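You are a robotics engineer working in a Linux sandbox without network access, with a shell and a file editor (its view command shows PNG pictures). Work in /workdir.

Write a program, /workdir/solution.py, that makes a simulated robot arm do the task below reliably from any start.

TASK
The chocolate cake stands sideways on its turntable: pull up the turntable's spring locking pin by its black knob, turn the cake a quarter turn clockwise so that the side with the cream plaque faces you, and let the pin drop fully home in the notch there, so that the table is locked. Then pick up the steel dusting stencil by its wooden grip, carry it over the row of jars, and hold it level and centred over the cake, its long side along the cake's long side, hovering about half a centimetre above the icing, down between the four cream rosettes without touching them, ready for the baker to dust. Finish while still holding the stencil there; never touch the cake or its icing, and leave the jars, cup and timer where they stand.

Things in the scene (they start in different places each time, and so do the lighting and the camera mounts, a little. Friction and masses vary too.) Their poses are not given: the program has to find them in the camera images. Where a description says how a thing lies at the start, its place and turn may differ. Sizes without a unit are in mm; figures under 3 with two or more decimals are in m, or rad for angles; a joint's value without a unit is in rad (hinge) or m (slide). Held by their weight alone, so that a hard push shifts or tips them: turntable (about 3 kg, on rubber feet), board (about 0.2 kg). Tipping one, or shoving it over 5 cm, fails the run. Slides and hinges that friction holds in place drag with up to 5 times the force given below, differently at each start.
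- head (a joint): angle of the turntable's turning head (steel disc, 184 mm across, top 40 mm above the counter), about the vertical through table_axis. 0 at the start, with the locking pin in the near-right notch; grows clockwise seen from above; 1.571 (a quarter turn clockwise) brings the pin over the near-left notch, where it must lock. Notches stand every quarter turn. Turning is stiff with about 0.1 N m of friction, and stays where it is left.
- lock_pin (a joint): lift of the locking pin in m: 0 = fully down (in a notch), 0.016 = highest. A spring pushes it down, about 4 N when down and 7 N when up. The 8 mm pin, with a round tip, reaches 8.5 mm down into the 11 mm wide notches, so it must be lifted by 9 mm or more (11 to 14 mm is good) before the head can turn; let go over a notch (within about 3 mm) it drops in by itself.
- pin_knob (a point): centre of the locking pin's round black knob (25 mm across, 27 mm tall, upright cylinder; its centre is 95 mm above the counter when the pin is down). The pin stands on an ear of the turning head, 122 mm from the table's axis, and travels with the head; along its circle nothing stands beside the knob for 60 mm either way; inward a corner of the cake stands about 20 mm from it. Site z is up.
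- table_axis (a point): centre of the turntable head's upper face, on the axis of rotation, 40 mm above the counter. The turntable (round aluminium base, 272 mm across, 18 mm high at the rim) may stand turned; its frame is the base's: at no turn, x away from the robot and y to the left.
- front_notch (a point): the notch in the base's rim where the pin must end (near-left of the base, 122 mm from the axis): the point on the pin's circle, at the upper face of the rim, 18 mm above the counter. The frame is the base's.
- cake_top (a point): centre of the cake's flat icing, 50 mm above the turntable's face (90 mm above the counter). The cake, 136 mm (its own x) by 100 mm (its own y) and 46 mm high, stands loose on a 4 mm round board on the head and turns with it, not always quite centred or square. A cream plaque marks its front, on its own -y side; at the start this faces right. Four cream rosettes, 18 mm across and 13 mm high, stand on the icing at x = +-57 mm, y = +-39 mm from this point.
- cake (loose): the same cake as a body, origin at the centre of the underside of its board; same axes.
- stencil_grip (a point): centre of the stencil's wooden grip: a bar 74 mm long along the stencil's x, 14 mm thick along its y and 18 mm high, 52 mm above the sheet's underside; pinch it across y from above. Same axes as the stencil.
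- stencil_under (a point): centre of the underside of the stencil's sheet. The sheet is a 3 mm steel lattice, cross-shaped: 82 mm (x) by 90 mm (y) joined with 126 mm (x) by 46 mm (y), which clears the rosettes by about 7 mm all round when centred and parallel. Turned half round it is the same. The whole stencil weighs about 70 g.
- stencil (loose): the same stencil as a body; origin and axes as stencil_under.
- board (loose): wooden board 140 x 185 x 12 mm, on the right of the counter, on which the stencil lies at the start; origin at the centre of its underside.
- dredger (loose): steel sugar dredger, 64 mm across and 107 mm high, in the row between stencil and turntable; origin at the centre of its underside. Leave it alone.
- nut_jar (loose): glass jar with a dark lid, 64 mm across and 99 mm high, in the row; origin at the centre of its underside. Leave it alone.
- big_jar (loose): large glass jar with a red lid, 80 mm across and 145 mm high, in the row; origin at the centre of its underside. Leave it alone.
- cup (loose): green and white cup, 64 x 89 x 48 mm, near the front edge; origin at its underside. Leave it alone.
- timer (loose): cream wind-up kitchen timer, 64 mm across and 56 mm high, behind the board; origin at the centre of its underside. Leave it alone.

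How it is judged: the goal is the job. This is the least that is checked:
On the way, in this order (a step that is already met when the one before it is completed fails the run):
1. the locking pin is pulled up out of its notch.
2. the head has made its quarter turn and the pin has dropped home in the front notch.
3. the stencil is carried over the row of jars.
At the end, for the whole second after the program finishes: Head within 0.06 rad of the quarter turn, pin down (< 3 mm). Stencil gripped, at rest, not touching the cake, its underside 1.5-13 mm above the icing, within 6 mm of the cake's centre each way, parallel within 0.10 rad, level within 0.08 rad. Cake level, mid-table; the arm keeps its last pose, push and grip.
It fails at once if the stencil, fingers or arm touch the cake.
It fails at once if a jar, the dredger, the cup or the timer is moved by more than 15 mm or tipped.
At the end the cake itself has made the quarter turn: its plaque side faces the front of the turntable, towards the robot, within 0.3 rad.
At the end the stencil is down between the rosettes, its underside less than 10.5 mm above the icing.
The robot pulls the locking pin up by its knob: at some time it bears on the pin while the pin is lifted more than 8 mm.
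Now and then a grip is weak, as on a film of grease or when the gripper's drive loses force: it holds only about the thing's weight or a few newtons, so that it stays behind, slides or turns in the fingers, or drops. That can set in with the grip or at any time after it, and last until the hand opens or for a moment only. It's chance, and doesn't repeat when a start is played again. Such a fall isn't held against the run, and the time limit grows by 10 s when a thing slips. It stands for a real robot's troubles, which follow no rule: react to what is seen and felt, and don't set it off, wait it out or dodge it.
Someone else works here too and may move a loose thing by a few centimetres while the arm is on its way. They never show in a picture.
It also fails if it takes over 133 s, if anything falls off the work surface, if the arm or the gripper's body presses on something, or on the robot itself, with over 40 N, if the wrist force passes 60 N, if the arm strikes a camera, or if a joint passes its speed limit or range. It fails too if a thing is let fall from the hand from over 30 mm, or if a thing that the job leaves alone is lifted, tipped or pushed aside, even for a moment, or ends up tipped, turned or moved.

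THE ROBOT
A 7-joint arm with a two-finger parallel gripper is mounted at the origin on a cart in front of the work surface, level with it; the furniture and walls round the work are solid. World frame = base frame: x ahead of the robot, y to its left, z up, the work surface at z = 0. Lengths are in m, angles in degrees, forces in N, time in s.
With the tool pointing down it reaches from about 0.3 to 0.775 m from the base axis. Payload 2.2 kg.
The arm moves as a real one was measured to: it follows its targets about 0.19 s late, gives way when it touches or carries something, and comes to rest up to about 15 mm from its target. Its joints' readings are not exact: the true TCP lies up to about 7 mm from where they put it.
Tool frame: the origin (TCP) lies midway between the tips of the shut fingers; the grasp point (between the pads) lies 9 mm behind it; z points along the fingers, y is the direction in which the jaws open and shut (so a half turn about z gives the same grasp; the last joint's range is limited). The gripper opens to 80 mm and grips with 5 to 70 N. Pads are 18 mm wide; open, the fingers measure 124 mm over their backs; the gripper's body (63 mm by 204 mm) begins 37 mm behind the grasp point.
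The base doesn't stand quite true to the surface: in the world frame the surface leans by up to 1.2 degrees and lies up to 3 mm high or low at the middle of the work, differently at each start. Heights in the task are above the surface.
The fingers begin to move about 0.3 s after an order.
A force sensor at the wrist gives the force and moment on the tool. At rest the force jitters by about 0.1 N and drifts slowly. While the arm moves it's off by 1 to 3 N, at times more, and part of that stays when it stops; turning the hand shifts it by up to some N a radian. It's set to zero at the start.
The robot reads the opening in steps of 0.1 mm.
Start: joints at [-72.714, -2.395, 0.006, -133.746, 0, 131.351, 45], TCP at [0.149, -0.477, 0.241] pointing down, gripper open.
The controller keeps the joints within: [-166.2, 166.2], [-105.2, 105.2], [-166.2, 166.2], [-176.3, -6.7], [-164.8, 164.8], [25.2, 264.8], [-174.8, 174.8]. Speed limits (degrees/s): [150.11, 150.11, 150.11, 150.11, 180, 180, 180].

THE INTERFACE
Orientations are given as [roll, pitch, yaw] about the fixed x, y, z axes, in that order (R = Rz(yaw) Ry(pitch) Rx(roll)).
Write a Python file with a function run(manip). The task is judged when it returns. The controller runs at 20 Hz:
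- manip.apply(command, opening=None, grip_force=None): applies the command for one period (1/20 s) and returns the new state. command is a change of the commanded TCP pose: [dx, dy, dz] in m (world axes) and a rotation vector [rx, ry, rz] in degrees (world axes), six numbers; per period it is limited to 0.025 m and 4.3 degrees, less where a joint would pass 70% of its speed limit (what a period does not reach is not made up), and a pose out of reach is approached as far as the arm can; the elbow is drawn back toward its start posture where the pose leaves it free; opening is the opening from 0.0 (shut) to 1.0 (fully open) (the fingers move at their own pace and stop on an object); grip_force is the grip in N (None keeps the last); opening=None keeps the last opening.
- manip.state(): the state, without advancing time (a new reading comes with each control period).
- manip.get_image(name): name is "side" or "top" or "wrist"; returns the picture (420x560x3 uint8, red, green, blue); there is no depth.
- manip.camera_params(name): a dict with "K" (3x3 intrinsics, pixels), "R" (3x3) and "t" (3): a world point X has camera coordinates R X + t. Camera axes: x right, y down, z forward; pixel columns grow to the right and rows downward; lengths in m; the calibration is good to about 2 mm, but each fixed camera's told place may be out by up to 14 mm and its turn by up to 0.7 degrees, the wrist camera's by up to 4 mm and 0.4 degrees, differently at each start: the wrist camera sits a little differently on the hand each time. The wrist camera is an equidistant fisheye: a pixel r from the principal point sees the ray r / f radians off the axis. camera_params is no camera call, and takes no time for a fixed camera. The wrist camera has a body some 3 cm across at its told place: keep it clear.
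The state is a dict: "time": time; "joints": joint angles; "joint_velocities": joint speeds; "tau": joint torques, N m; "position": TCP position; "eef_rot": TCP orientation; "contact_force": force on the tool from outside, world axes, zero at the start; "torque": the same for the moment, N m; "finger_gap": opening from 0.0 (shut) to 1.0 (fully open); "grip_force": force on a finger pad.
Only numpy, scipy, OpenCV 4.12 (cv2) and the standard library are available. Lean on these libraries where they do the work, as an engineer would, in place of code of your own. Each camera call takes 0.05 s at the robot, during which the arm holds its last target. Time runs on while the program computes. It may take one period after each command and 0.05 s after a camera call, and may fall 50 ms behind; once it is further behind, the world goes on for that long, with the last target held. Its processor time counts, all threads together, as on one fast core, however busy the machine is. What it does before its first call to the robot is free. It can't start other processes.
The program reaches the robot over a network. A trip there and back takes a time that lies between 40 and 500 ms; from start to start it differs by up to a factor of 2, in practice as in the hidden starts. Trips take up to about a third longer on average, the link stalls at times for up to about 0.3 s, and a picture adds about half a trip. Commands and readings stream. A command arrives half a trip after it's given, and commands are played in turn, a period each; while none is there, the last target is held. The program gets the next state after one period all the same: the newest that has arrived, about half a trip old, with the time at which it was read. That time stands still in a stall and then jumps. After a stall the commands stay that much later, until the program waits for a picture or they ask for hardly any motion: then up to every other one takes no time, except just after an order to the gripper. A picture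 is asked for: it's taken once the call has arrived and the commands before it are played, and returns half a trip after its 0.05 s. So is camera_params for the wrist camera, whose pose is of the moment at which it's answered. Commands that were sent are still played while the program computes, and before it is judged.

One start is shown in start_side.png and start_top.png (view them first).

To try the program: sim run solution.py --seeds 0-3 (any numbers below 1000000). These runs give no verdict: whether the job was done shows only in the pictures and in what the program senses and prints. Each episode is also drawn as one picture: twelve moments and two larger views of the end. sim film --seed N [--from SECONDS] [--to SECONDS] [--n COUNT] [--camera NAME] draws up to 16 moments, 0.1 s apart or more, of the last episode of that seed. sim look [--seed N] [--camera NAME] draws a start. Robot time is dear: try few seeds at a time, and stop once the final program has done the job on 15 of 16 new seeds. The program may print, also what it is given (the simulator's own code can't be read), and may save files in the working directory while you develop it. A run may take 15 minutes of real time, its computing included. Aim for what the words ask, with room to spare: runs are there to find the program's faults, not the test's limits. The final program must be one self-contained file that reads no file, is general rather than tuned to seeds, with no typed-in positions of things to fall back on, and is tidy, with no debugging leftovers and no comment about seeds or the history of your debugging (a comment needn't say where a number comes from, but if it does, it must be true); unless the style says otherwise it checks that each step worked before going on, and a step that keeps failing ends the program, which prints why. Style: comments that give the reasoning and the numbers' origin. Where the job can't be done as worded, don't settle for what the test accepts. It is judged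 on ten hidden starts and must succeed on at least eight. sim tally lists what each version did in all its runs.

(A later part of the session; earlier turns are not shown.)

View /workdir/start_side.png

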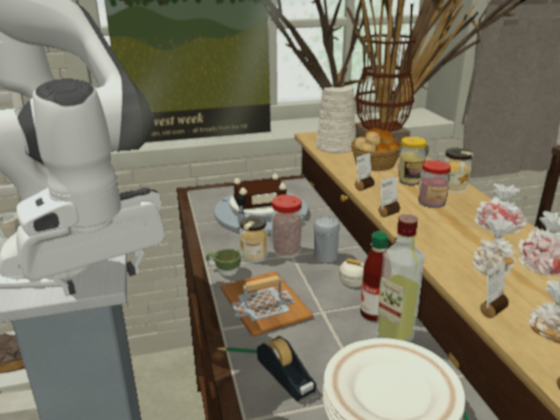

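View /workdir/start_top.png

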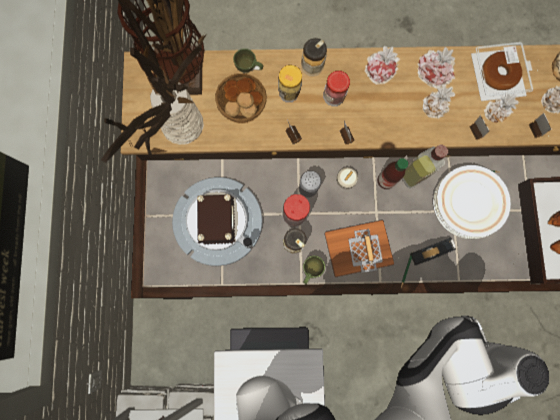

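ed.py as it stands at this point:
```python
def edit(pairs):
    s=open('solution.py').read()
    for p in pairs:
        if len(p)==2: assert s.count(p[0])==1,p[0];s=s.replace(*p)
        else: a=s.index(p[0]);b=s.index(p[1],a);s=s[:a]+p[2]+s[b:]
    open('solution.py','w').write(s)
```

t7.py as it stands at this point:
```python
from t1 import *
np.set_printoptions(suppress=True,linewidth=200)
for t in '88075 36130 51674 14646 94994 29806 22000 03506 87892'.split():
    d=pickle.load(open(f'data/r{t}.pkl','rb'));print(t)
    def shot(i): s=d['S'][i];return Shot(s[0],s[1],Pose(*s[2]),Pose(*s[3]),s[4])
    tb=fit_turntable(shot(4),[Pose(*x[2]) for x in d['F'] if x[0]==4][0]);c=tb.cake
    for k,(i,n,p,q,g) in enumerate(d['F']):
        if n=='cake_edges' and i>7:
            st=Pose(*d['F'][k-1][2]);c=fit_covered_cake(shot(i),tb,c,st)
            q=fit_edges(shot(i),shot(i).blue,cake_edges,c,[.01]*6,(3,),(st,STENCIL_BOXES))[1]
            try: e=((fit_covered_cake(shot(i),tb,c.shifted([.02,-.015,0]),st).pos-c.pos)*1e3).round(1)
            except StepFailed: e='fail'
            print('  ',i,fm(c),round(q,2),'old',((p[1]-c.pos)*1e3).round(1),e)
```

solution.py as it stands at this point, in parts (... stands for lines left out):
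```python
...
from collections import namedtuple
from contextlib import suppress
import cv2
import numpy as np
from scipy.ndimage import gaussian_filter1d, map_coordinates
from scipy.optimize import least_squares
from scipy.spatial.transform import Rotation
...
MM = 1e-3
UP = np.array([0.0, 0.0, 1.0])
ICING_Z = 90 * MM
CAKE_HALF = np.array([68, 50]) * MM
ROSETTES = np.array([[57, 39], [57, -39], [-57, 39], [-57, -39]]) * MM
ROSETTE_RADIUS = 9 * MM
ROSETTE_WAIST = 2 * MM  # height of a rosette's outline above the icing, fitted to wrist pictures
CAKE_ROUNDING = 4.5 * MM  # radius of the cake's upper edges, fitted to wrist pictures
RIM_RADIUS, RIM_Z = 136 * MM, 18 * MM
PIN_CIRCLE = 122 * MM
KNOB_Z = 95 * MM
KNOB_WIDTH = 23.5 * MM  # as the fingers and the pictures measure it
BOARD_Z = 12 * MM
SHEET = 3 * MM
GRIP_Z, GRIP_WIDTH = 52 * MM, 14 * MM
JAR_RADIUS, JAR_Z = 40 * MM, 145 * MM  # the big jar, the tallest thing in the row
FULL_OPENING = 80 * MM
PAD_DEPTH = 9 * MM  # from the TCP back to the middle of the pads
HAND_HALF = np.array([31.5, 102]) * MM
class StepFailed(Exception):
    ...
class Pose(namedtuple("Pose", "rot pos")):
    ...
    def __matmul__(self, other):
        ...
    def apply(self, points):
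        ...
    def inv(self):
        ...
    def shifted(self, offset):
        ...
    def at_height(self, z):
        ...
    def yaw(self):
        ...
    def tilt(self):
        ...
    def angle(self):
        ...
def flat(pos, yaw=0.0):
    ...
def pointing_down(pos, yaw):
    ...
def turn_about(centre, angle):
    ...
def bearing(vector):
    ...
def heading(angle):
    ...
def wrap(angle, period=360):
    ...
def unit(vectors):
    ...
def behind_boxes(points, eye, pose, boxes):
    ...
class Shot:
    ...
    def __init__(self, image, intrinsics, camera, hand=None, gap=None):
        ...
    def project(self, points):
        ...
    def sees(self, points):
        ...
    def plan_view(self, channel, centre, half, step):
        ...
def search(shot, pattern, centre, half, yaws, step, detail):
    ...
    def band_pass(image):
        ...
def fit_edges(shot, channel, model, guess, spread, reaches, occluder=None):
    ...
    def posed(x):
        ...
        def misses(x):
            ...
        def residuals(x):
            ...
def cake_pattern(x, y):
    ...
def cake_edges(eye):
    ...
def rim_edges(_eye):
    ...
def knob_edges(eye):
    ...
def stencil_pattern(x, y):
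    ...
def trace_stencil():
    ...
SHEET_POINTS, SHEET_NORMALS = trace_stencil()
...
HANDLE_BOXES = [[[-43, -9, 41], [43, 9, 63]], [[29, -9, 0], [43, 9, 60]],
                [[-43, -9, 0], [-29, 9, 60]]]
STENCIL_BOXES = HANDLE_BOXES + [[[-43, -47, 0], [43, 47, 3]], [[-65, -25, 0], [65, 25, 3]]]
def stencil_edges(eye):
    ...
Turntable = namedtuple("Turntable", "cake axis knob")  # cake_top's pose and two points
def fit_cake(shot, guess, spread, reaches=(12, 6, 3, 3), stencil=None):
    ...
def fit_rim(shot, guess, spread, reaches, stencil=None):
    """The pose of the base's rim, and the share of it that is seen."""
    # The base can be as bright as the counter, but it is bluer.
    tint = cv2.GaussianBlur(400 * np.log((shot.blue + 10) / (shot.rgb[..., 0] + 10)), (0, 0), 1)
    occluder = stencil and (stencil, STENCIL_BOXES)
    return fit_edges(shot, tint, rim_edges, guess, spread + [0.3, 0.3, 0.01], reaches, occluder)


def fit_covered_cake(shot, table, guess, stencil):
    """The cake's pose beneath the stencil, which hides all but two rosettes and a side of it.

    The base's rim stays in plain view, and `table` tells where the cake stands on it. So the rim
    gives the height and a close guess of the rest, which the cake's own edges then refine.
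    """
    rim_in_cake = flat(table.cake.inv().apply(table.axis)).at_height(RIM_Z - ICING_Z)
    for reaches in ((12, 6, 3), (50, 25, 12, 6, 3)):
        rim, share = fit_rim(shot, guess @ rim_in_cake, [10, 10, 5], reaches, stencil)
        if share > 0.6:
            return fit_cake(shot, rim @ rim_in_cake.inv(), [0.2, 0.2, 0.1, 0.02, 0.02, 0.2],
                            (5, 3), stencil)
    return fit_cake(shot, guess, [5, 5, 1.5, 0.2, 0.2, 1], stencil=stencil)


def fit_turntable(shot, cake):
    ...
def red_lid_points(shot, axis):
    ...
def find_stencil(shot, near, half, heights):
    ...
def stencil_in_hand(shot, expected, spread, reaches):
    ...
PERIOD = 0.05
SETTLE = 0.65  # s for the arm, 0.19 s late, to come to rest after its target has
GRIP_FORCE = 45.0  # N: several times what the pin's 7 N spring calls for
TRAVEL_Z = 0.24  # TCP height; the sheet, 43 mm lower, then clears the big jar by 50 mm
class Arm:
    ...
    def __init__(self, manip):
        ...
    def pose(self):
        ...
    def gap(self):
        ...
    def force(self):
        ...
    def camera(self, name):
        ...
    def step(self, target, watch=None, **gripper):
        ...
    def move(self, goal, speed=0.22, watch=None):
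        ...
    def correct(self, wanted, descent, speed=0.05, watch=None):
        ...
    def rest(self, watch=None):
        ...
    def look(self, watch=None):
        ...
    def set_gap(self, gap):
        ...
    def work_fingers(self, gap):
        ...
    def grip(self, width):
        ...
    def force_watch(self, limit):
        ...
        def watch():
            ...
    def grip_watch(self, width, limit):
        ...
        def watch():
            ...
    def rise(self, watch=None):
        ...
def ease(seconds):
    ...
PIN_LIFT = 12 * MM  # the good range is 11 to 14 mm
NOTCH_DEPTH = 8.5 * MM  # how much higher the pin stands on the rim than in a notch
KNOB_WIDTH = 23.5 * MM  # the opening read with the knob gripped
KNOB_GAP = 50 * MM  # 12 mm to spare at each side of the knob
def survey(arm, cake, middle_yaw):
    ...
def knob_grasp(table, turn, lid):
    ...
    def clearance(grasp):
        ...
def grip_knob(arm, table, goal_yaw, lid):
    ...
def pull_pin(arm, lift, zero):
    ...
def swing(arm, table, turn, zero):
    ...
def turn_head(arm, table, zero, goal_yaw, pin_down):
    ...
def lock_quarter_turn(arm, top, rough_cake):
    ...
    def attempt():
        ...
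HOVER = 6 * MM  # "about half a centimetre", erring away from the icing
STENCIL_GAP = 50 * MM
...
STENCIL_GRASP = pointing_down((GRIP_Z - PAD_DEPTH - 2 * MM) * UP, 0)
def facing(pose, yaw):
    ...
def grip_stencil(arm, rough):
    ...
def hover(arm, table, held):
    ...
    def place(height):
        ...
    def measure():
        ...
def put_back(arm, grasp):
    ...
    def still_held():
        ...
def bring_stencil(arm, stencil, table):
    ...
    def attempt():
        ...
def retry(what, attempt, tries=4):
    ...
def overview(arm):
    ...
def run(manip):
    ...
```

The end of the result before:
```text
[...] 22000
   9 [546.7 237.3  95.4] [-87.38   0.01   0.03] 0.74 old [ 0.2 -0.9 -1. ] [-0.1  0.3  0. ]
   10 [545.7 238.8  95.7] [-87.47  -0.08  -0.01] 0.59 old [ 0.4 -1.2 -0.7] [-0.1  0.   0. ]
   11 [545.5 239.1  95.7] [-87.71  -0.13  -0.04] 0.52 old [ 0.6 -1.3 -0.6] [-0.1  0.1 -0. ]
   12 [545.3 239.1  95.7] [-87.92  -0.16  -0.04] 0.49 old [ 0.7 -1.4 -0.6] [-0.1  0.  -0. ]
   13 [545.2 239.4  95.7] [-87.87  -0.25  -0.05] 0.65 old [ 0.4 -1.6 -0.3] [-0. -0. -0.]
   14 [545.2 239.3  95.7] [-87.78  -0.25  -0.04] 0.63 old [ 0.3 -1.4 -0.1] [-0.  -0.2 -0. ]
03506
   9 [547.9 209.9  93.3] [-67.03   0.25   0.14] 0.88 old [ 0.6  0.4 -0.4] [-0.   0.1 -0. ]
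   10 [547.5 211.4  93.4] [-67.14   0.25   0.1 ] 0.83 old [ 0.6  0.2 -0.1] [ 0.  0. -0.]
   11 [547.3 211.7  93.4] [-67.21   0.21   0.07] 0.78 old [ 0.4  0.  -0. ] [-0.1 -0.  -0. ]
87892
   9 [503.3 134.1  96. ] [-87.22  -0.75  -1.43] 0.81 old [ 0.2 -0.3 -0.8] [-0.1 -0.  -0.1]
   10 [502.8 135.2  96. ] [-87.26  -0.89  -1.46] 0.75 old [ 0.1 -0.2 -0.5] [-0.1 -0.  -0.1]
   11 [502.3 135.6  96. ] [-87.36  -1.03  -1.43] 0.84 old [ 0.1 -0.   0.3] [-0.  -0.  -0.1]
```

```bash
cd /workdir; python3 - <<'E'
from ed import edit
edit([
("spread + [0.3, 0.3, 0.01], reaches","spread + [0.01] * 3, reaches"),
('''"""The pose of the base's rim, and the share of it that is seen."""''','''"""The base's rim and the share of it seen. A circle seen from above tells only a position."""'''),
("    for reaches in ((12, 6, 3), (50, 25, 12, 6, 3)):\n","    guess = Pose(table.cake.rot, guess.pos)\n    for reaches in ((12, 6, 3), (50, 25, 12, 6, 3)):\n"),
("[0.2, 0.2, 0.1, 0.02, 0.02, 0.2]","[0.3, 0.3, 0.1, 0.02, 0.02, 0.3]"),
])
E
python3 t7.py | awk '{$1=$1};1'; cat solution.py | sed -n '/^# -.* arm$/,$p'; awk 'length>100' solution.py
```

```text
88075
9 [528.8 219.6 91.4] [-69.76 0.41 -0.64] 0.57 old [-2.1 0.6 -1.8] [-0. 0. -0.]
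10 [528.4 220.2 91.6] [-69.63 0.41 -0.64] 0.69 old [-0.1 -0.5 -1.3] [ 0. -0. -0.]
11 [528. 220.7 91.7] [-69.68 0.41 -0.64] 0.76 old [ 0.1 -0.6 -1.3] [ 0. -0. -0.]
12 [527.7 220.8 91.8] [-69.81 0.41 -0.64] 0.82 old [ 0.1 -0.3 -0.7] [ 0. -0. -0.1]
36130
15 [556.1 178.1 90.5] [-92.82 -0.87 -0.39] 0.79 old [-0.1 0. -1.5] fail
16 [555.9 178.9 90.6] [-92.95 -0.87 -0.39] 0.84 old [ 0. -0.2 -1.2] [-0. -0. -0.1]
17 [555.6 179.3 90.8] [-92.97 -0.87 -0.39] 0.77 old [-0.1 -0.1 -1.1] [-0. -0. -0.1]
18 [555.1 179.7 90.8] [-93.17 -0.87 -0.39] 0.82 old [-0.3 -0.2 -1.2] [-0. -0. -0.]
51674
9 [514.4 140.5 87.9] [-78.77 0.09 -0.09] 0.69 old [-0. -0.3 -1.2] [0. 0. 0.1]
10 [514.3 141.1 88.2] [-78.68 0.09 -0.09] 0.72 old [-0. -0.5 -1.3] [-0. -0. -0.]
11 [513.9 141.5 88.3] [-78.77 0.09 -0.09] 0.77 old [-0.1 -0.5 -1. ] [ 0. -0. -0.]
12 [513.4 141.6 88.4] [-78.99 0.09 -0.09] 0.8 old [-0.2 -0.3 -0.8] [ 0. -0. -0.]
14646
9 [565.8 120. 89.9] [-75.74 -0.37 -0.69] 0.74 old [-0.6 0.4 -1.6] [ 0. -0. 0.]
10 [565.7 120.9 90.1] [-75.8 -0.37 -0.69] 0.63 old [-2.3 1.6 -2.3] fail
11 [565.5 121.5 90.1] [-75.72 -0.37 -0.69] 0.6 old [-0.8 0.1 -1.7] fail
12 [565. 121.8 90.1] [-75.99 -0.37 -0.69] 0.81 old [-0.1 -0. -0.9] fail
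94994
9 [530.8 117.3 92.7] [-109.1 -0.91 -0.31] 0.76 old [ 0.3 0.4 -1.9] [ 0. -0. -0.]
10 [530.9 118.2 92.8] [-109.35 -0.91 -0.31] 0.62 old [ 0.3 0.4 -1.6] [ 0. 0. -0.]
11 [530.6 118.7 92.7] [-109.58 -0.91 -0.31] 0.58 old [ 0.3 2.8 -2. ] [-0. 0. -0.]
12 [530.6 118.9 92.7] [-109.41 -0.91 -0.31] 0.67 old [ 0.2 0.8 -2.4] [ 0. 0. -0.]
13 [530.5 119. 92.7] [-109.45 -0.91 -0.31] 0.87 old [ 0.1 0.2 -0.5] [ 0. 0. -0.]
14 [530.6 119. 92.7] [-109.51 -0.91 -0.31] 0.89 old [0.2 0.4 0.2] [ 0. 0. -0.]
15 [530.6 119. 92.7] [-109.51 -0.91 -0.31] 0.86 old [0.2 0.4 0.4] [ 0. -0. -0.]
16 [530.6 119. 92.7] [-109.49 -0.91 -0.31] 0.88 old [0.1 0.4 0.4] [-0. -0. -0.1]
17 [530.6 119.1 92.7] [-109.49 -0.91 -0.31] 0.89 old [0.2 0.4 0.3] [ 0. -0. -0.1]
18 [530.5 119.2 92.7] [-109.61 -0.91 -0.31] 0.89 old [0.1 0.3 0.2] [ 0. -0. -0.1]
19 [530.5 119.2 92.7] [-109.64 -0.91 -0.31] 0.86 old [0.1 0.3 0.4] [-0. -0. -0.]
29806
9 [525.7 139.1 91.4] [-102.66 -0.45 -0.96] 0.86 old [ 0.4 -0.4 -0.9] [-0. -0. 0.]
10 [525.6 139.8 91.5] [-102.89 -0.45 -0.96] 0.76 old [-0.2 0. -1.4] [-0. -0. -0.1]
11 [525.3 140. 91.5] [-102.65 -0.45 -0.96] 0.87 old [ 0.3 -0.1 -0.5] [ 0. -0. -0.1]
12 [525.3 140.2 91.6] [-102.65 -0.45 -0.96] 0.86 old [ 0. -0. 0.3] [-0. 0. -0.1]
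22000
9 [547. 236.9 95.3] [-87.15 0.22 0.16] 0.85 old [-0. -0.4 -1. ] [0. 0. 0.1]
10 [546.1 238.1 95.7] [-87.17 0.22 0.16] 0.83 old [ 0. -0.5 -0.7] [-0. 0. 0.]
11 [546. 238.2 95.7] [-87.24 0.22 0.16] 0.75 old [ 0. -0.5 -0.5] [-0. -0. -0.]
12 [546. 238.3 95.7] [-87.3 0.22 0.16] 0.73 old [ 0. -0.5 -0.6] [ 0. -0. -0.]
13 [545.7 238.3 95.7] [-87.49 0.22 0.16] 0.81 old [-0.1 -0.5 -0.3] [ 0. -0. -0.]
14 [545.6 238.2 95.7] [-87.48 0.22 0.16] 0.85 old [-0. -0.3 -0.1] [ 0. -0. -0.1]
03506
9 [548. 209.9 93.3] [-67.01 0.31 0.23] 0.86 old [ 0.6 0.3 -0.4] [ 0. -0. -0.]
10 [547.6 211.4 93.4] [-67.07 0.31 0.23] 0.89 old [ 0.4 0.2 -0.1] [ 0. 0. -0.]
11 [547.5 211.7 93.4] [-67.12 0.31 0.23] 0.81 old [ 0.2 0.1 -0. ] [ 0. -0. -0.]
87892
9 [503.5 134. 96. ] [-87. -0.54 -1.37] 0.84 old [-0.1 -0.2 -0.8] [-0. -0.1 -0.1]
10 [503.1 135. 95.9] [-87.12 -0.54 -1.37] 0.69 old [-0.2 -0. -0.5] [ 0. -0. -0.1]
11 [502.5 135.5 96. ] [-87.35 -0.54 -1.37] 0.86 old [-0.1 0.1 0.3] [-0. 0. -0.]
# --------------------------------------------------------------------------------------- arm

PERIOD = 0.05
SETTLE = 0.65  # s for the arm, 0.19 s late, to come to rest after its target has
GRIP_FORCE = 45.0  # N: several times what the pin's 7 N spring calls for
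TRAVEL_Z = 0.24  # TCP height; the sheet, 43 mm lower, then clears the big jar by 50 mm


class Arm:
    """Smooth, watched moves of the commanded pose, and pictures taken at rest."""

    def __init__(self, manip):
        self.manip = manip
        self.state = manip.state()
        self.target = self.pose
        # Asking for the wrist camera's pose costs a round trip, so do it once: that gives both
        # the camera's place on the hand and a first idea of the link's delay.
        self.wrist_intrinsics, camera = self.camera("wrist")
        self.mount = self.pose.inv() @ camera
        self.trip = float(np.clip(2 * (manip.state()["time"] - self.state["time"]), 0.1, 0.6))

    @property
    def pose(self):
        return Pose(Rotation.from_euler("xyz", self.state["eef_rot"], degrees=True),
                    np.array(self.state["position"]))

    @property
    def gap(self):
        return self.state["finger_gap"] * FULL_OPENING

    @property
    def force(self):
        return np.array(self.state["contact_force"])

    def camera(self, name):
        params = self.manip.camera_params(name)
        return params["K"], Pose(Rotation.from_matrix(params["R"]), np.array(params["t"])).inv()

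    def step(self, target, watch=None, **gripper):
        """One control period; `watch` may raise StepFailed to stop the motion."""
        turn = (target.rot * self.target.rot.inv()).as_rotvec(degrees=True)
        self.state = self.manip.apply(np.r_[target.pos - self.target.pos, turn], **gripper)
        self.target = target
        if watch:
            watch()

    def move(self, goal, speed=0.22, watch=None):
        """A straight move at a mean `speed`, slow enough that the controller clips nothing."""
        start = self.target
        shift, turn = goal.pos - start.pos, (goal.rot * start.rot.inv()).as_rotvec()
        seconds = 0.2 + max(np.linalg.norm(shift) / speed, np.degrees(np.linalg.norm(turn)) / 45)
        for u in ease(seconds):
            self.step(Pose(Rotation.from_rotvec(u * turn) * start.rot, start.pos + u * shift), watch)

    def correct(self, wanted, descent, speed=0.05, watch=None):
        """From rest, make up for the hand's miss of `wanted` while going down by `descent`.

        Joint friction leaves the hand a few mm short and lets go in the next move, so a full
        correction would overshoot; 60 % of it is made.
        """
        now, gain = self.pose, 0.6
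        self.move(Pose((wanted.rot * now.rot.inv()) ** gain * self.target.rot,
                       self.target.pos + gain * (wanted.pos - now.pos) - descent * UP),
                  speed, watch)

    def rest(self, watch=None):
        """Hold until the readings show the outcome of all commands; return the mean force."""
        until = self.state["time"] + self.trip + SETTLE
        forces = []
        while self.state["time"] < until:
            self.step(self.target, watch)
            forces.append(self.force)
        return np.mean(forces[-4:], axis=0)

    def look(self, watch=None):
        """A wrist picture. It waits for the commands, so the state after it is the picture's."""
        for _ in range(round(SETTLE / PERIOD)):
            self.step(self.target, watch)
        image = self.manip.get_image("wrist")
        self.state = self.manip.state()
        return Shot(image, self.wrist_intrinsics, self.pose @ self.mount, self.pose, self.gap)

    def set_gap(self, gap):
        self.step(self.target, opening=gap / FULL_OPENING, grip_force=GRIP_FORCE)

    def work_fingers(self, gap):
        """Order an opening and wait until the fingers have stopped."""
        self.set_gap(gap)
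        for _ in range(round(0.3 / PERIOD)):  # they set off that late
            self.step(self.target)
        self.rest()

    def grip(self, width):
        """Shut on something `width` thick, slowly, so that a finger arriving first won't knock."""
        for gap in np.arange(width + 12 * MM, width - 3 * MM, -1 * MM):
            self.set_gap(gap)
        self.work_fingers(0)

    def force_watch(self, limit):
        """A watch that stops the motion once the force differs from now by `limit` newtons."""
        zero, changes = self.force, [0.0, 0.0]

        def watch():
            changes.append(np.linalg.norm(self.force - zero))
            if min(changes[-3:]) > limit:  # three readings in a row, as motion makes spikes
                raise StepFailed(f"the hand met {changes[-1]:.0f} N of resistance")
        return watch

    def grip_watch(self, width, limit):
        """A force watch that also stops if the grip on something `width` thick fails."""
        bump, squeezes = self.force_watch(limit), []

        def watch():
            squeezes.append(self.state["grip_force"])
            if abs(self.gap - width) > 3 * MM:
                raise StepFailed(f"the grip is lost: the fingers are {self.gap / MM:.1f} mm apart")
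            if max(squeezes[-3:]) < GRIP_FORCE / 3:
                raise StepFailed(f"the grip is weak: {squeezes[-1]:.1f} N")
            bump()
        watch()  # a grip that is bad already must not start to lift
        return watch

    def rise(self, watch=None):
        if self.target.pos[2] < TRAVEL_Z - 5 * MM:
            self.move(self.target.at_height(TRAVEL_Z), 0.15, watch)


def ease(seconds):
    """Progress from 0 to 1, a value each period, setting off and arriving at zero speed."""
    u = np.linspace(0, 1, int(np.ceil(seconds / PERIOD)) + 1)[1:]
    return u * u * (3 - 2 * u)


# --------------------------------------------------------------------------------- turntable

PIN_LIFT = 12 * MM  # the good range is 11 to 14 mm
NOTCH_DEPTH = 8.5 * MM  # how much higher the pin stands on the rim than in a notch
KNOB_WIDTH = 23.5 * MM  # the opening read with the knob gripped
KNOB_GAP = 50 * MM  # 12 mm to spare at each side of the knob


def survey(arm, cake, middle_yaw):
    """Look down on the whole turntable, from the knob's side, given the cake's rough pose.

    The cake looks the same half turned, so its yaw is sought within 80 degrees of `middle_yaw`.
    """
    arm.rise()
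    for _ in range(2):  # a second time if the cake is not where the view was planned for
        planned, inward = cake, cake.yaw + 45
        # The camera sits 67 mm ahead of the TCP, so this brings it about over the axis.
        arm.move(pointing_down(cake.pos - 55 * MM * heading(inward), inward).at_height(TRAVEL_Z))
        shot = arm.look()
        cake, _ = search(shot, cake_pattern, cake.pos, (0.08, 0.08),
                         middle_yaw + np.arange(-80, 81, 4), 2 * MM, 20 * MM)
        if abs(wrap(cake.yaw - planned.yaw)) < 12 and np.linalg.norm(cake.pos - planned.pos) < 0.03:
            break
    return fit_turntable(shot, fit_cake(shot, cake, [5, 5, 10, 1, 1, 4])), shot


def knob_grasp(table, turn, lid):
    """The hand's pose on the knob, for a turn of the head by `turn`, clear of the points `lid`.

    Jaws that shut along the pin's circle keep furthest from the cake. But the hand's body is
    lower than the big jar, so it is twisted about the round knob as far as that jar requires.
    """
    # The pads take the knob's upper 16 mm, which keeps the fingertips above the icing's level.
    tcp = table.knob - 3 * MM * UP
    inward = bearing(table.axis - table.knob)

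    def clearance(grasp):
        swept = np.vstack([(turn_about(table.axis, a) @ grasp).inv().apply(lid)
                           for a in np.linspace(0, turn, 19)])
        outside = np.maximum(np.abs(swept[:, :2]) - HAND_HALF, 0)
        return np.linalg.norm(outside, axis=1).min(initial=20 * MM)  # more gains nothing

    twists = sorted(range(-45, 46, 5), key=abs)
    return max((pointing_down(tcp, inward + twist) for twist in twists), key=clearance)


def grip_knob(arm, table, goal_yaw, lid):
    """Grip the knob after a closer look; return the turntable as seen then, and the idle force."""
    arm.set_gap(KNOB_GAP)
    turn = wrap(goal_yaw - table.cake.yaw)
    grasp = knob_grasp(table, turn, lid)
    arm.move(grasp.shifted(75 * MM * UP), 0.15)
    shot = arm.look()
    table = fit_turntable(shot, fit_cake(shot, table.cake, [4, 4, 2, 0.3, 0.3, 1]))
    grasp = knob_grasp(table, turn, np.vstack([lid, red_lid_points(shot, table.axis)]))
    watch = arm.force_watch(8)
    above = grasp.shifted(22 * MM * UP)  # fingertips just over the knob
    arm.move(above, 0.1, watch)
    arm.rest(watch)
    arm.correct(above, 22 * MM, watch=watch)
    zero = arm.rest(watch)
    arm.grip(KNOB_WIDTH)
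    return table, zero


def pull_pin(arm, lift, zero):
    """Raise the knob by `lift`, making up for the arm's sag under the spring."""
    goal = arm.pose.pos[2] + lift
    watch = arm.grip_watch(KNOB_WIDTH, 16)
    for sag in (12 * MM, 0, 0, 0):  # most of the measured 18 mm at once, the rest by feedback
        arm.move(arm.target.shifted((goal + sag - arm.pose.pos[2]) * UP), 0.03, watch)
        pull = (zero - arm.rest(watch))[2]
        if abs(goal - arm.pose.pos[2]) < 1 * MM or pull > 10:  # over 7 N is the pin's top stop
            break
    if pull < 3:  # the spring pulls with 4 N at the least
        raise StepFailed(f"the knob slipped: its spring pulls with only {pull:.1f} N")


def swing(arm, table, turn, zero):
    """Lead the knob round the axis by `turn`, giving way where the arc is not quite true."""
    start, give = arm.target, np.zeros(3)
    normal = table.cake.rot.apply(UP)
    # Friction takes up to 0.5 N m / 0.122 m = 4 N; much more means the pin is in a notch.
    watch = arm.grip_watch(KNOB_WIDTH, 12)
    for u in ease(0.3 + abs(turn) / 20):
        spin = Rotation.from_rotvec(u * turn * normal, degrees=True)
        # The hand was measured to rise 5 mm along the arc as joint friction lets go: ease off,
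        # or the pin would meet its top stop and pull at the turntable.
        relief = -5 * MM * min(1, abs(u * turn) / 30) * UP
        on_arc = Pose(spin, table.axis) @ flat(-table.axis) @ start
        arm.step(on_arc.shifted(give + relief), watch)
        force = arm.force - zero
        outward = heading(bearing(arm.pose.pos - table.axis))
        radial = force @ outward
        excess = (radial - np.clip(radial, -3, 3)) * outward + min(force[2] + 9, 0) * UP
        give += 0.04 * MM * excess  # slow, to stay stable with up to 0.8 s in the loop


def turn_head(arm, table, zero, goal_yaw, pin_down):
    """Pull the pin, turn until the cake stands at `goal_yaw`, and lower the pin again."""
    cake_in_hand = arm.pose.inv() @ table.cake
    low, low_target = arm.pose.pos[2], arm.target.pos[2]
    raised = 0 if pin_down else NOTCH_DEPTH
    pull_pin(arm, PIN_LIFT - raised, zero)
    cake_in_hand = cake_in_hand.shifted((arm.pose.pos[2] - low) * UP)  # the hand's z is down
    left = wrap(goal_yaw - table.cake.yaw)
    for _ in range(5):
        swing(arm, table, left, zero)
        shot = arm.look()
        cake = fit_cake(shot, shot.hand @ cake_in_hand, [3, 3, 1.5, 0.3, 0.3, 2], (20, 10, 5, 3, 3))
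        cake_in_hand = shot.hand.inv() @ cake
        # Stop a little short: the head was seen to creep on about 0.4 degrees as the pin sinks.
        left = wrap(goal_yaw + 0.3 - cake.yaw)
        if abs(left) < 0.45:  # 1 mm at the pin, which has 1.5 mm of play each way
            break
    # Lead the pin down gently; 2 mm further, as the arm stops short.
    arm.move(arm.target.at_height(low_target - raised - 2 * MM), 0.025)


def lock_quarter_turn(arm, top, rough_cake):
    """Turn and lock the head, as often as it takes; return the turntable as seen afterwards."""
    table, shot = retry("finding the turntable", lambda: survey(arm, rough_cake, rough_cake.yaw))
    # The cake, seen by both cameras, tells how far the top camera is out.
    lid = np.vstack([red_lid_points(top, rough_cake.pos) + table.cake.pos - rough_cake.pos,
                     red_lid_points(shot, table.axis)])
    start, pin_down = None, True

    def attempt():
        nonlocal table, start, pin_down
        # Until the knob has been gripped, the latest survey shows the head at its start.
        reference = start or table
        goal_yaw = reference.cake.yaw - 90  # the cake turns with the head: it is the protractor
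        knob_home = flat(reference.cake.inv().apply(reference.knob))
        try:
            table, zero = grip_knob(arm, table, goal_yaw, lid)
            start = reference
            turn_head(arm, table, zero, goal_yaw, pin_down)
        except StepFailed as failure:
            print(f"turn broken off: {failure}")
            arm.move(arm.pose)  # take the load off before letting go
        arm.work_fingers(KNOB_GAP)
        turned = bearing(arm.pose.pos - table.axis) - bearing(table.knob - table.axis)
        arm.move(arm.target.shifted(60 * MM * UP), 0.15)
        arm.set_gap(FULL_OPENING)
        expected = turn_about(table.axis, turned) @ table.cake
        table, view = retry("checking the lock", lambda: survey(arm, expected, goal_yaw + 45))
        # The knob's place beside the cake is known from the start; only its height is in doubt.
        knob, _ = fit_edges(view, view.blue, knob_edges, table.cake @ knob_home,
                            [0.05, 0.05, 10] + [0.01] * 3, (10, 5, 3))
        lift = (table.cake.inv().apply(knob.pos) - knob_home.pos)[2]
        pin_down = lift < NOTCH_DEPTH / 2
        left = wrap(goal_yaw - table.cake.yaw)
        report = f"head {left:+.1f} deg from the quarter turn, pin {lift / MM:+.1f} mm from home"
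        if abs(left) > 1.2 or not pin_down:  # the pin's play is 0.7 degrees each way
            raise StepFailed(report)
        print(f"locked: {report}")
        return table

    return retry("turning the cake", attempt)


# ----------------------------------------------------------------------------------- stencil

HOVER = 6 * MM  # "about half a centimetre", erring away from the icing
STENCIL_GAP = 50 * MM
# The hand in the stencil's frame: pads 2 mm below the grip's middle, so that they still span
# that middle when the height is misjudged.
STENCIL_GRASP = pointing_down((GRIP_Z - PAD_DEPTH - 2 * MM) * UP, 0)


def facing(pose, yaw):
    """The pose or its half-turned twin, whichever points nearer to `yaw`."""
    return pose if abs(wrap(pose.yaw - yaw)) <= 90 else pose @ flat([0, 0, 0], 180)


def grip_stencil(arm, rough):
    """Find the stencil near `rough` and shut the fingers on its grip; return where it stands."""
    arm.rise()
    arm.set_gap(FULL_OPENING)
    # Yaws from -45 to 135 keep the last joint well in range all the way to the cake.
    yaw = facing(rough, 45).yaw
    arm.move(pointing_down(rough.pos - 20 * MM * heading(yaw), yaw).at_height(TRAVEL_Z))
    # On the board, or after a fall on the counter or on whatever else is there.
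    heights = sorted(np.arange(0, 0.11, BOARD_Z), key=lambda z: abs(z - BOARD_Z))
    stencil = facing(find_stencil(arm.look(), rough.pos, 0.15, heights), yaw)
    arm.set_gap(STENCIL_GAP)

    # Somebody may move it meanwhile, so look again from just above, until it has stayed put.
    watch = arm.force_watch(8)
    for _ in range(3):
        above = (stencil @ STENCIL_GRASP).shifted(45 * MM * UP)
        if np.linalg.norm((above.pos - arm.target.pos)[:2]) > 40 * MM:
            arm.move(above.at_height(arm.target.pos[2]))  # no slanting in among the jars
        arm.move(above, 0.13, watch)
        before = stencil
        stencil = facing(find_stencil(arm.look(), before.pos, 0.07, [before.pos[2]]), before.yaw)
        if np.linalg.norm(stencil.pos - before.pos) < 10 * MM:
            break
    arm.correct((stencil @ STENCIL_GRASP).shifted(45 * MM * UP), 45 * MM, watch=watch)
    stencil = facing(find_stencil(arm.look(watch), stencil.pos, 0.04, [stencil.pos[2]]), stencil.yaw)
    grasp = stencil @ STENCIL_GRASP
    miss = np.linalg.norm(grasp.pos - arm.pose.pos)
    if miss > 12 * MM:
        raise StepFailed("the stencil moved as the hand came down")
    if miss > 3 * MM:
        arm.correct(grasp, 0, watch=watch)
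    arm.grip(GRIP_WIDTH)
    return stencil


def hover(arm, table, held):
    """Carry the stencil over the jars and steer it down between the rosettes."""
    watch = arm.grip_watch(GRIP_WIDTH, 10)
    cake, gripped = table.cake, held

    def place(height):
        return facing(cake, 90) @ flat(height * UP)

    def measure():
        """Update both poses from one picture; return the stencil's in the cake's frame."""
        nonlocal cake, held
        shot = arm.look(watch)
        # Between flat pads it can only slide in x and z and pitch; holding the rest keeps the
        # pale turntable behind the lattice from tilting the fit.
        held = stencil_in_hand(shot, gripped, [3, 0.3, 3, 0.2, 2, 0.2], (3, 2, 2))
        slip = gripped.inv() @ held
        if np.linalg.norm(slip.pos) > 3 * MM or slip.angle > 3:
            raise StepFailed("the stencil is slipping in the fingers")
        cake = fit_covered_cake(shot, table, cake, shot.hand @ held)
        return place(0).inv() @ shot.hand @ held

    arm.rise(watch)
    arm.move((place(0) @ held.inv()).at_height(TRAVEL_Z), watch=watch)
    level = 50 * MM
    arm.move(place(level) @ held.inv(), 0.1, watch)
    measure()
    # Correct on the way down, for joints that keep moving one way don't stick. The stencil must
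    # be lined up by 19 mm, above the 13 mm rosettes, which it clears by 7 mm. The last limits
    # are under half of what the job allows. Each stage: height, miss in mm, miss in degrees.
    for height, limits, angle in ((33 * MM, [8, 8, 6], 4), (19 * MM, [3, 3, 3], 2),
                                  (HOVER, [2.5, 2.5, 1.8], 1.6)):
        for _ in range(7):
            arm.correct(place(level) @ held.inv(), level - height, 0.03, watch)
            level = height
            seen = measure()
            miss = np.abs(seen.pos - height * UP) / MM
            excess = max(*(miss / limits), seen.angle / angle)
            if excess < 1:
                break
        if excess > 1.5:
            raise StepFailed(f"the stencil stays {miss.max():.1f} mm, {seen.angle:.1f} deg out")
    x, y, z = seen.pos / MM
    print(f"hovering {z:.1f} mm above the icing, ({x:+.1f}, {y:+.1f}) mm from its centre, "
          f"turned {seen.yaw:+.1f} deg, tilted {seen.tilt:.1f} deg")


def put_back(arm, grasp):
    """Set the stencil down with the hand at `grasp`, so that it can be gripped afresh."""
    def still_held():
        if arm.gap < 2 * MM:
            raise StepFailed("the hand is empty")

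    with suppress(StepFailed):  # the stencil has touched down, or it is gone already
        above = grasp.shifted(25 * MM * UP)
        if np.linalg.norm((grasp.pos - arm.target.pos)[:2]) > 15 * MM:
            arm.rise(still_held)
            arm.move(grasp.at_height(TRAVEL_Z), watch=still_held)
        if arm.target.pos[2] > above.pos[2] + 5 * MM:
            arm.move(above, 0.13, still_held)
        touch = arm.force_watch(4)
        arm.move(grasp, 0.02, lambda: still_held() or touch())


def bring_stencil(arm, stencil, table):
    """Fetch the stencil and hold it over the cake; after a slip, grip it again."""
    on_board = None  # the hand's pose at the first grip: a safe place to set the stencil down

    def attempt():
        nonlocal stencil, on_board
        stencil = grip_stencil(arm, stencil)
        on_board = on_board or arm.target
        expected = arm.pose.inv() @ stencil
        try:
            # See how it sits in the hand while it is still only just off the board.
            arm.move(arm.target.shifted(25 * MM * UP), 0.05, arm.grip_watch(GRIP_WIDTH, 10))
            held = stencil_in_hand(arm.look(), expected, [3, 3, 3, 2, 3, 2], (12, 8, 5, 3, 2))
            if abs(held.pos[2] - expected.pos[2]) > 3 * MM:
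                raise StepFailed("the stencil slid down in the fingers")
            hover(arm, table, held)
        except StepFailed:
            put_back(arm, on_board)
            stencil = flat(arm.pose.pos, arm.pose.yaw)  # either way it is now below the hand
            arm.work_fingers(STENCIL_GAP)
            raise

    retry("bringing the stencil", attempt)


# --------------------------------------------------------------------------------------- job

def retry(what, attempt, tries=4):
    for _ in range(tries):
        try:
            return attempt()
        except StepFailed as failure:
            print(f"{what}: {failure}")
    raise StepFailed(f"{what} failed {tries} times")


def overview(arm):
    """The top camera's picture, and the rough poses of the cake and the stencil in it."""
    top = Shot(arm.manip.get_image("top"), *arm.camera("top"))
    middle, half = np.array([0.54, 0, 0]), (0.2, 0.5)  # the counter within the arm's reach
    # The plaque faces right at the start, so the cake's x points away from the robot.
    cake, cake_score = search(top, cake_pattern, middle + ICING_Z * UP, half,
                              range(-60, 61, 6), 3 * MM, 20 * MM)
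    stencil, stencil_score = search(top, stencil_pattern, middle + BOARD_Z * UP, half,
                                    range(0, 180, 5), 2.5 * MM, 12 * MM)
    if min(cake_score, stencil_score) < 0.4:  # true matches were measured at 0.6 to 0.85
        raise StepFailed(f"poor matches: cake {cake_score:.2f}, stencil {stencil_score:.2f}")
    return top, cake, stencil


def run(manip):
    arm = Arm(manip)
    try:
        top, cake, stencil = retry("finding cake and stencil", lambda: overview(arm))
        table = lock_quarter_turn(arm, top, cake)
        bring_stencil(arm, stencil, table)
    except StepFailed as failure:
        print(f"giving up: {failure}")
    stencil, share = fit_edges(shot, shot.blue, stencil_edges, shot.hand @ expected, spread, reaches)
            self.step(Pose(Rotation.from_rotvec(u * turn) * start.rot, start.pos + u * shift), watch)
    stencil = facing(find_stencil(arm.look(watch), stencil.pos, 0.04, [stencil.pos[2]]), stencil.yaw)
```

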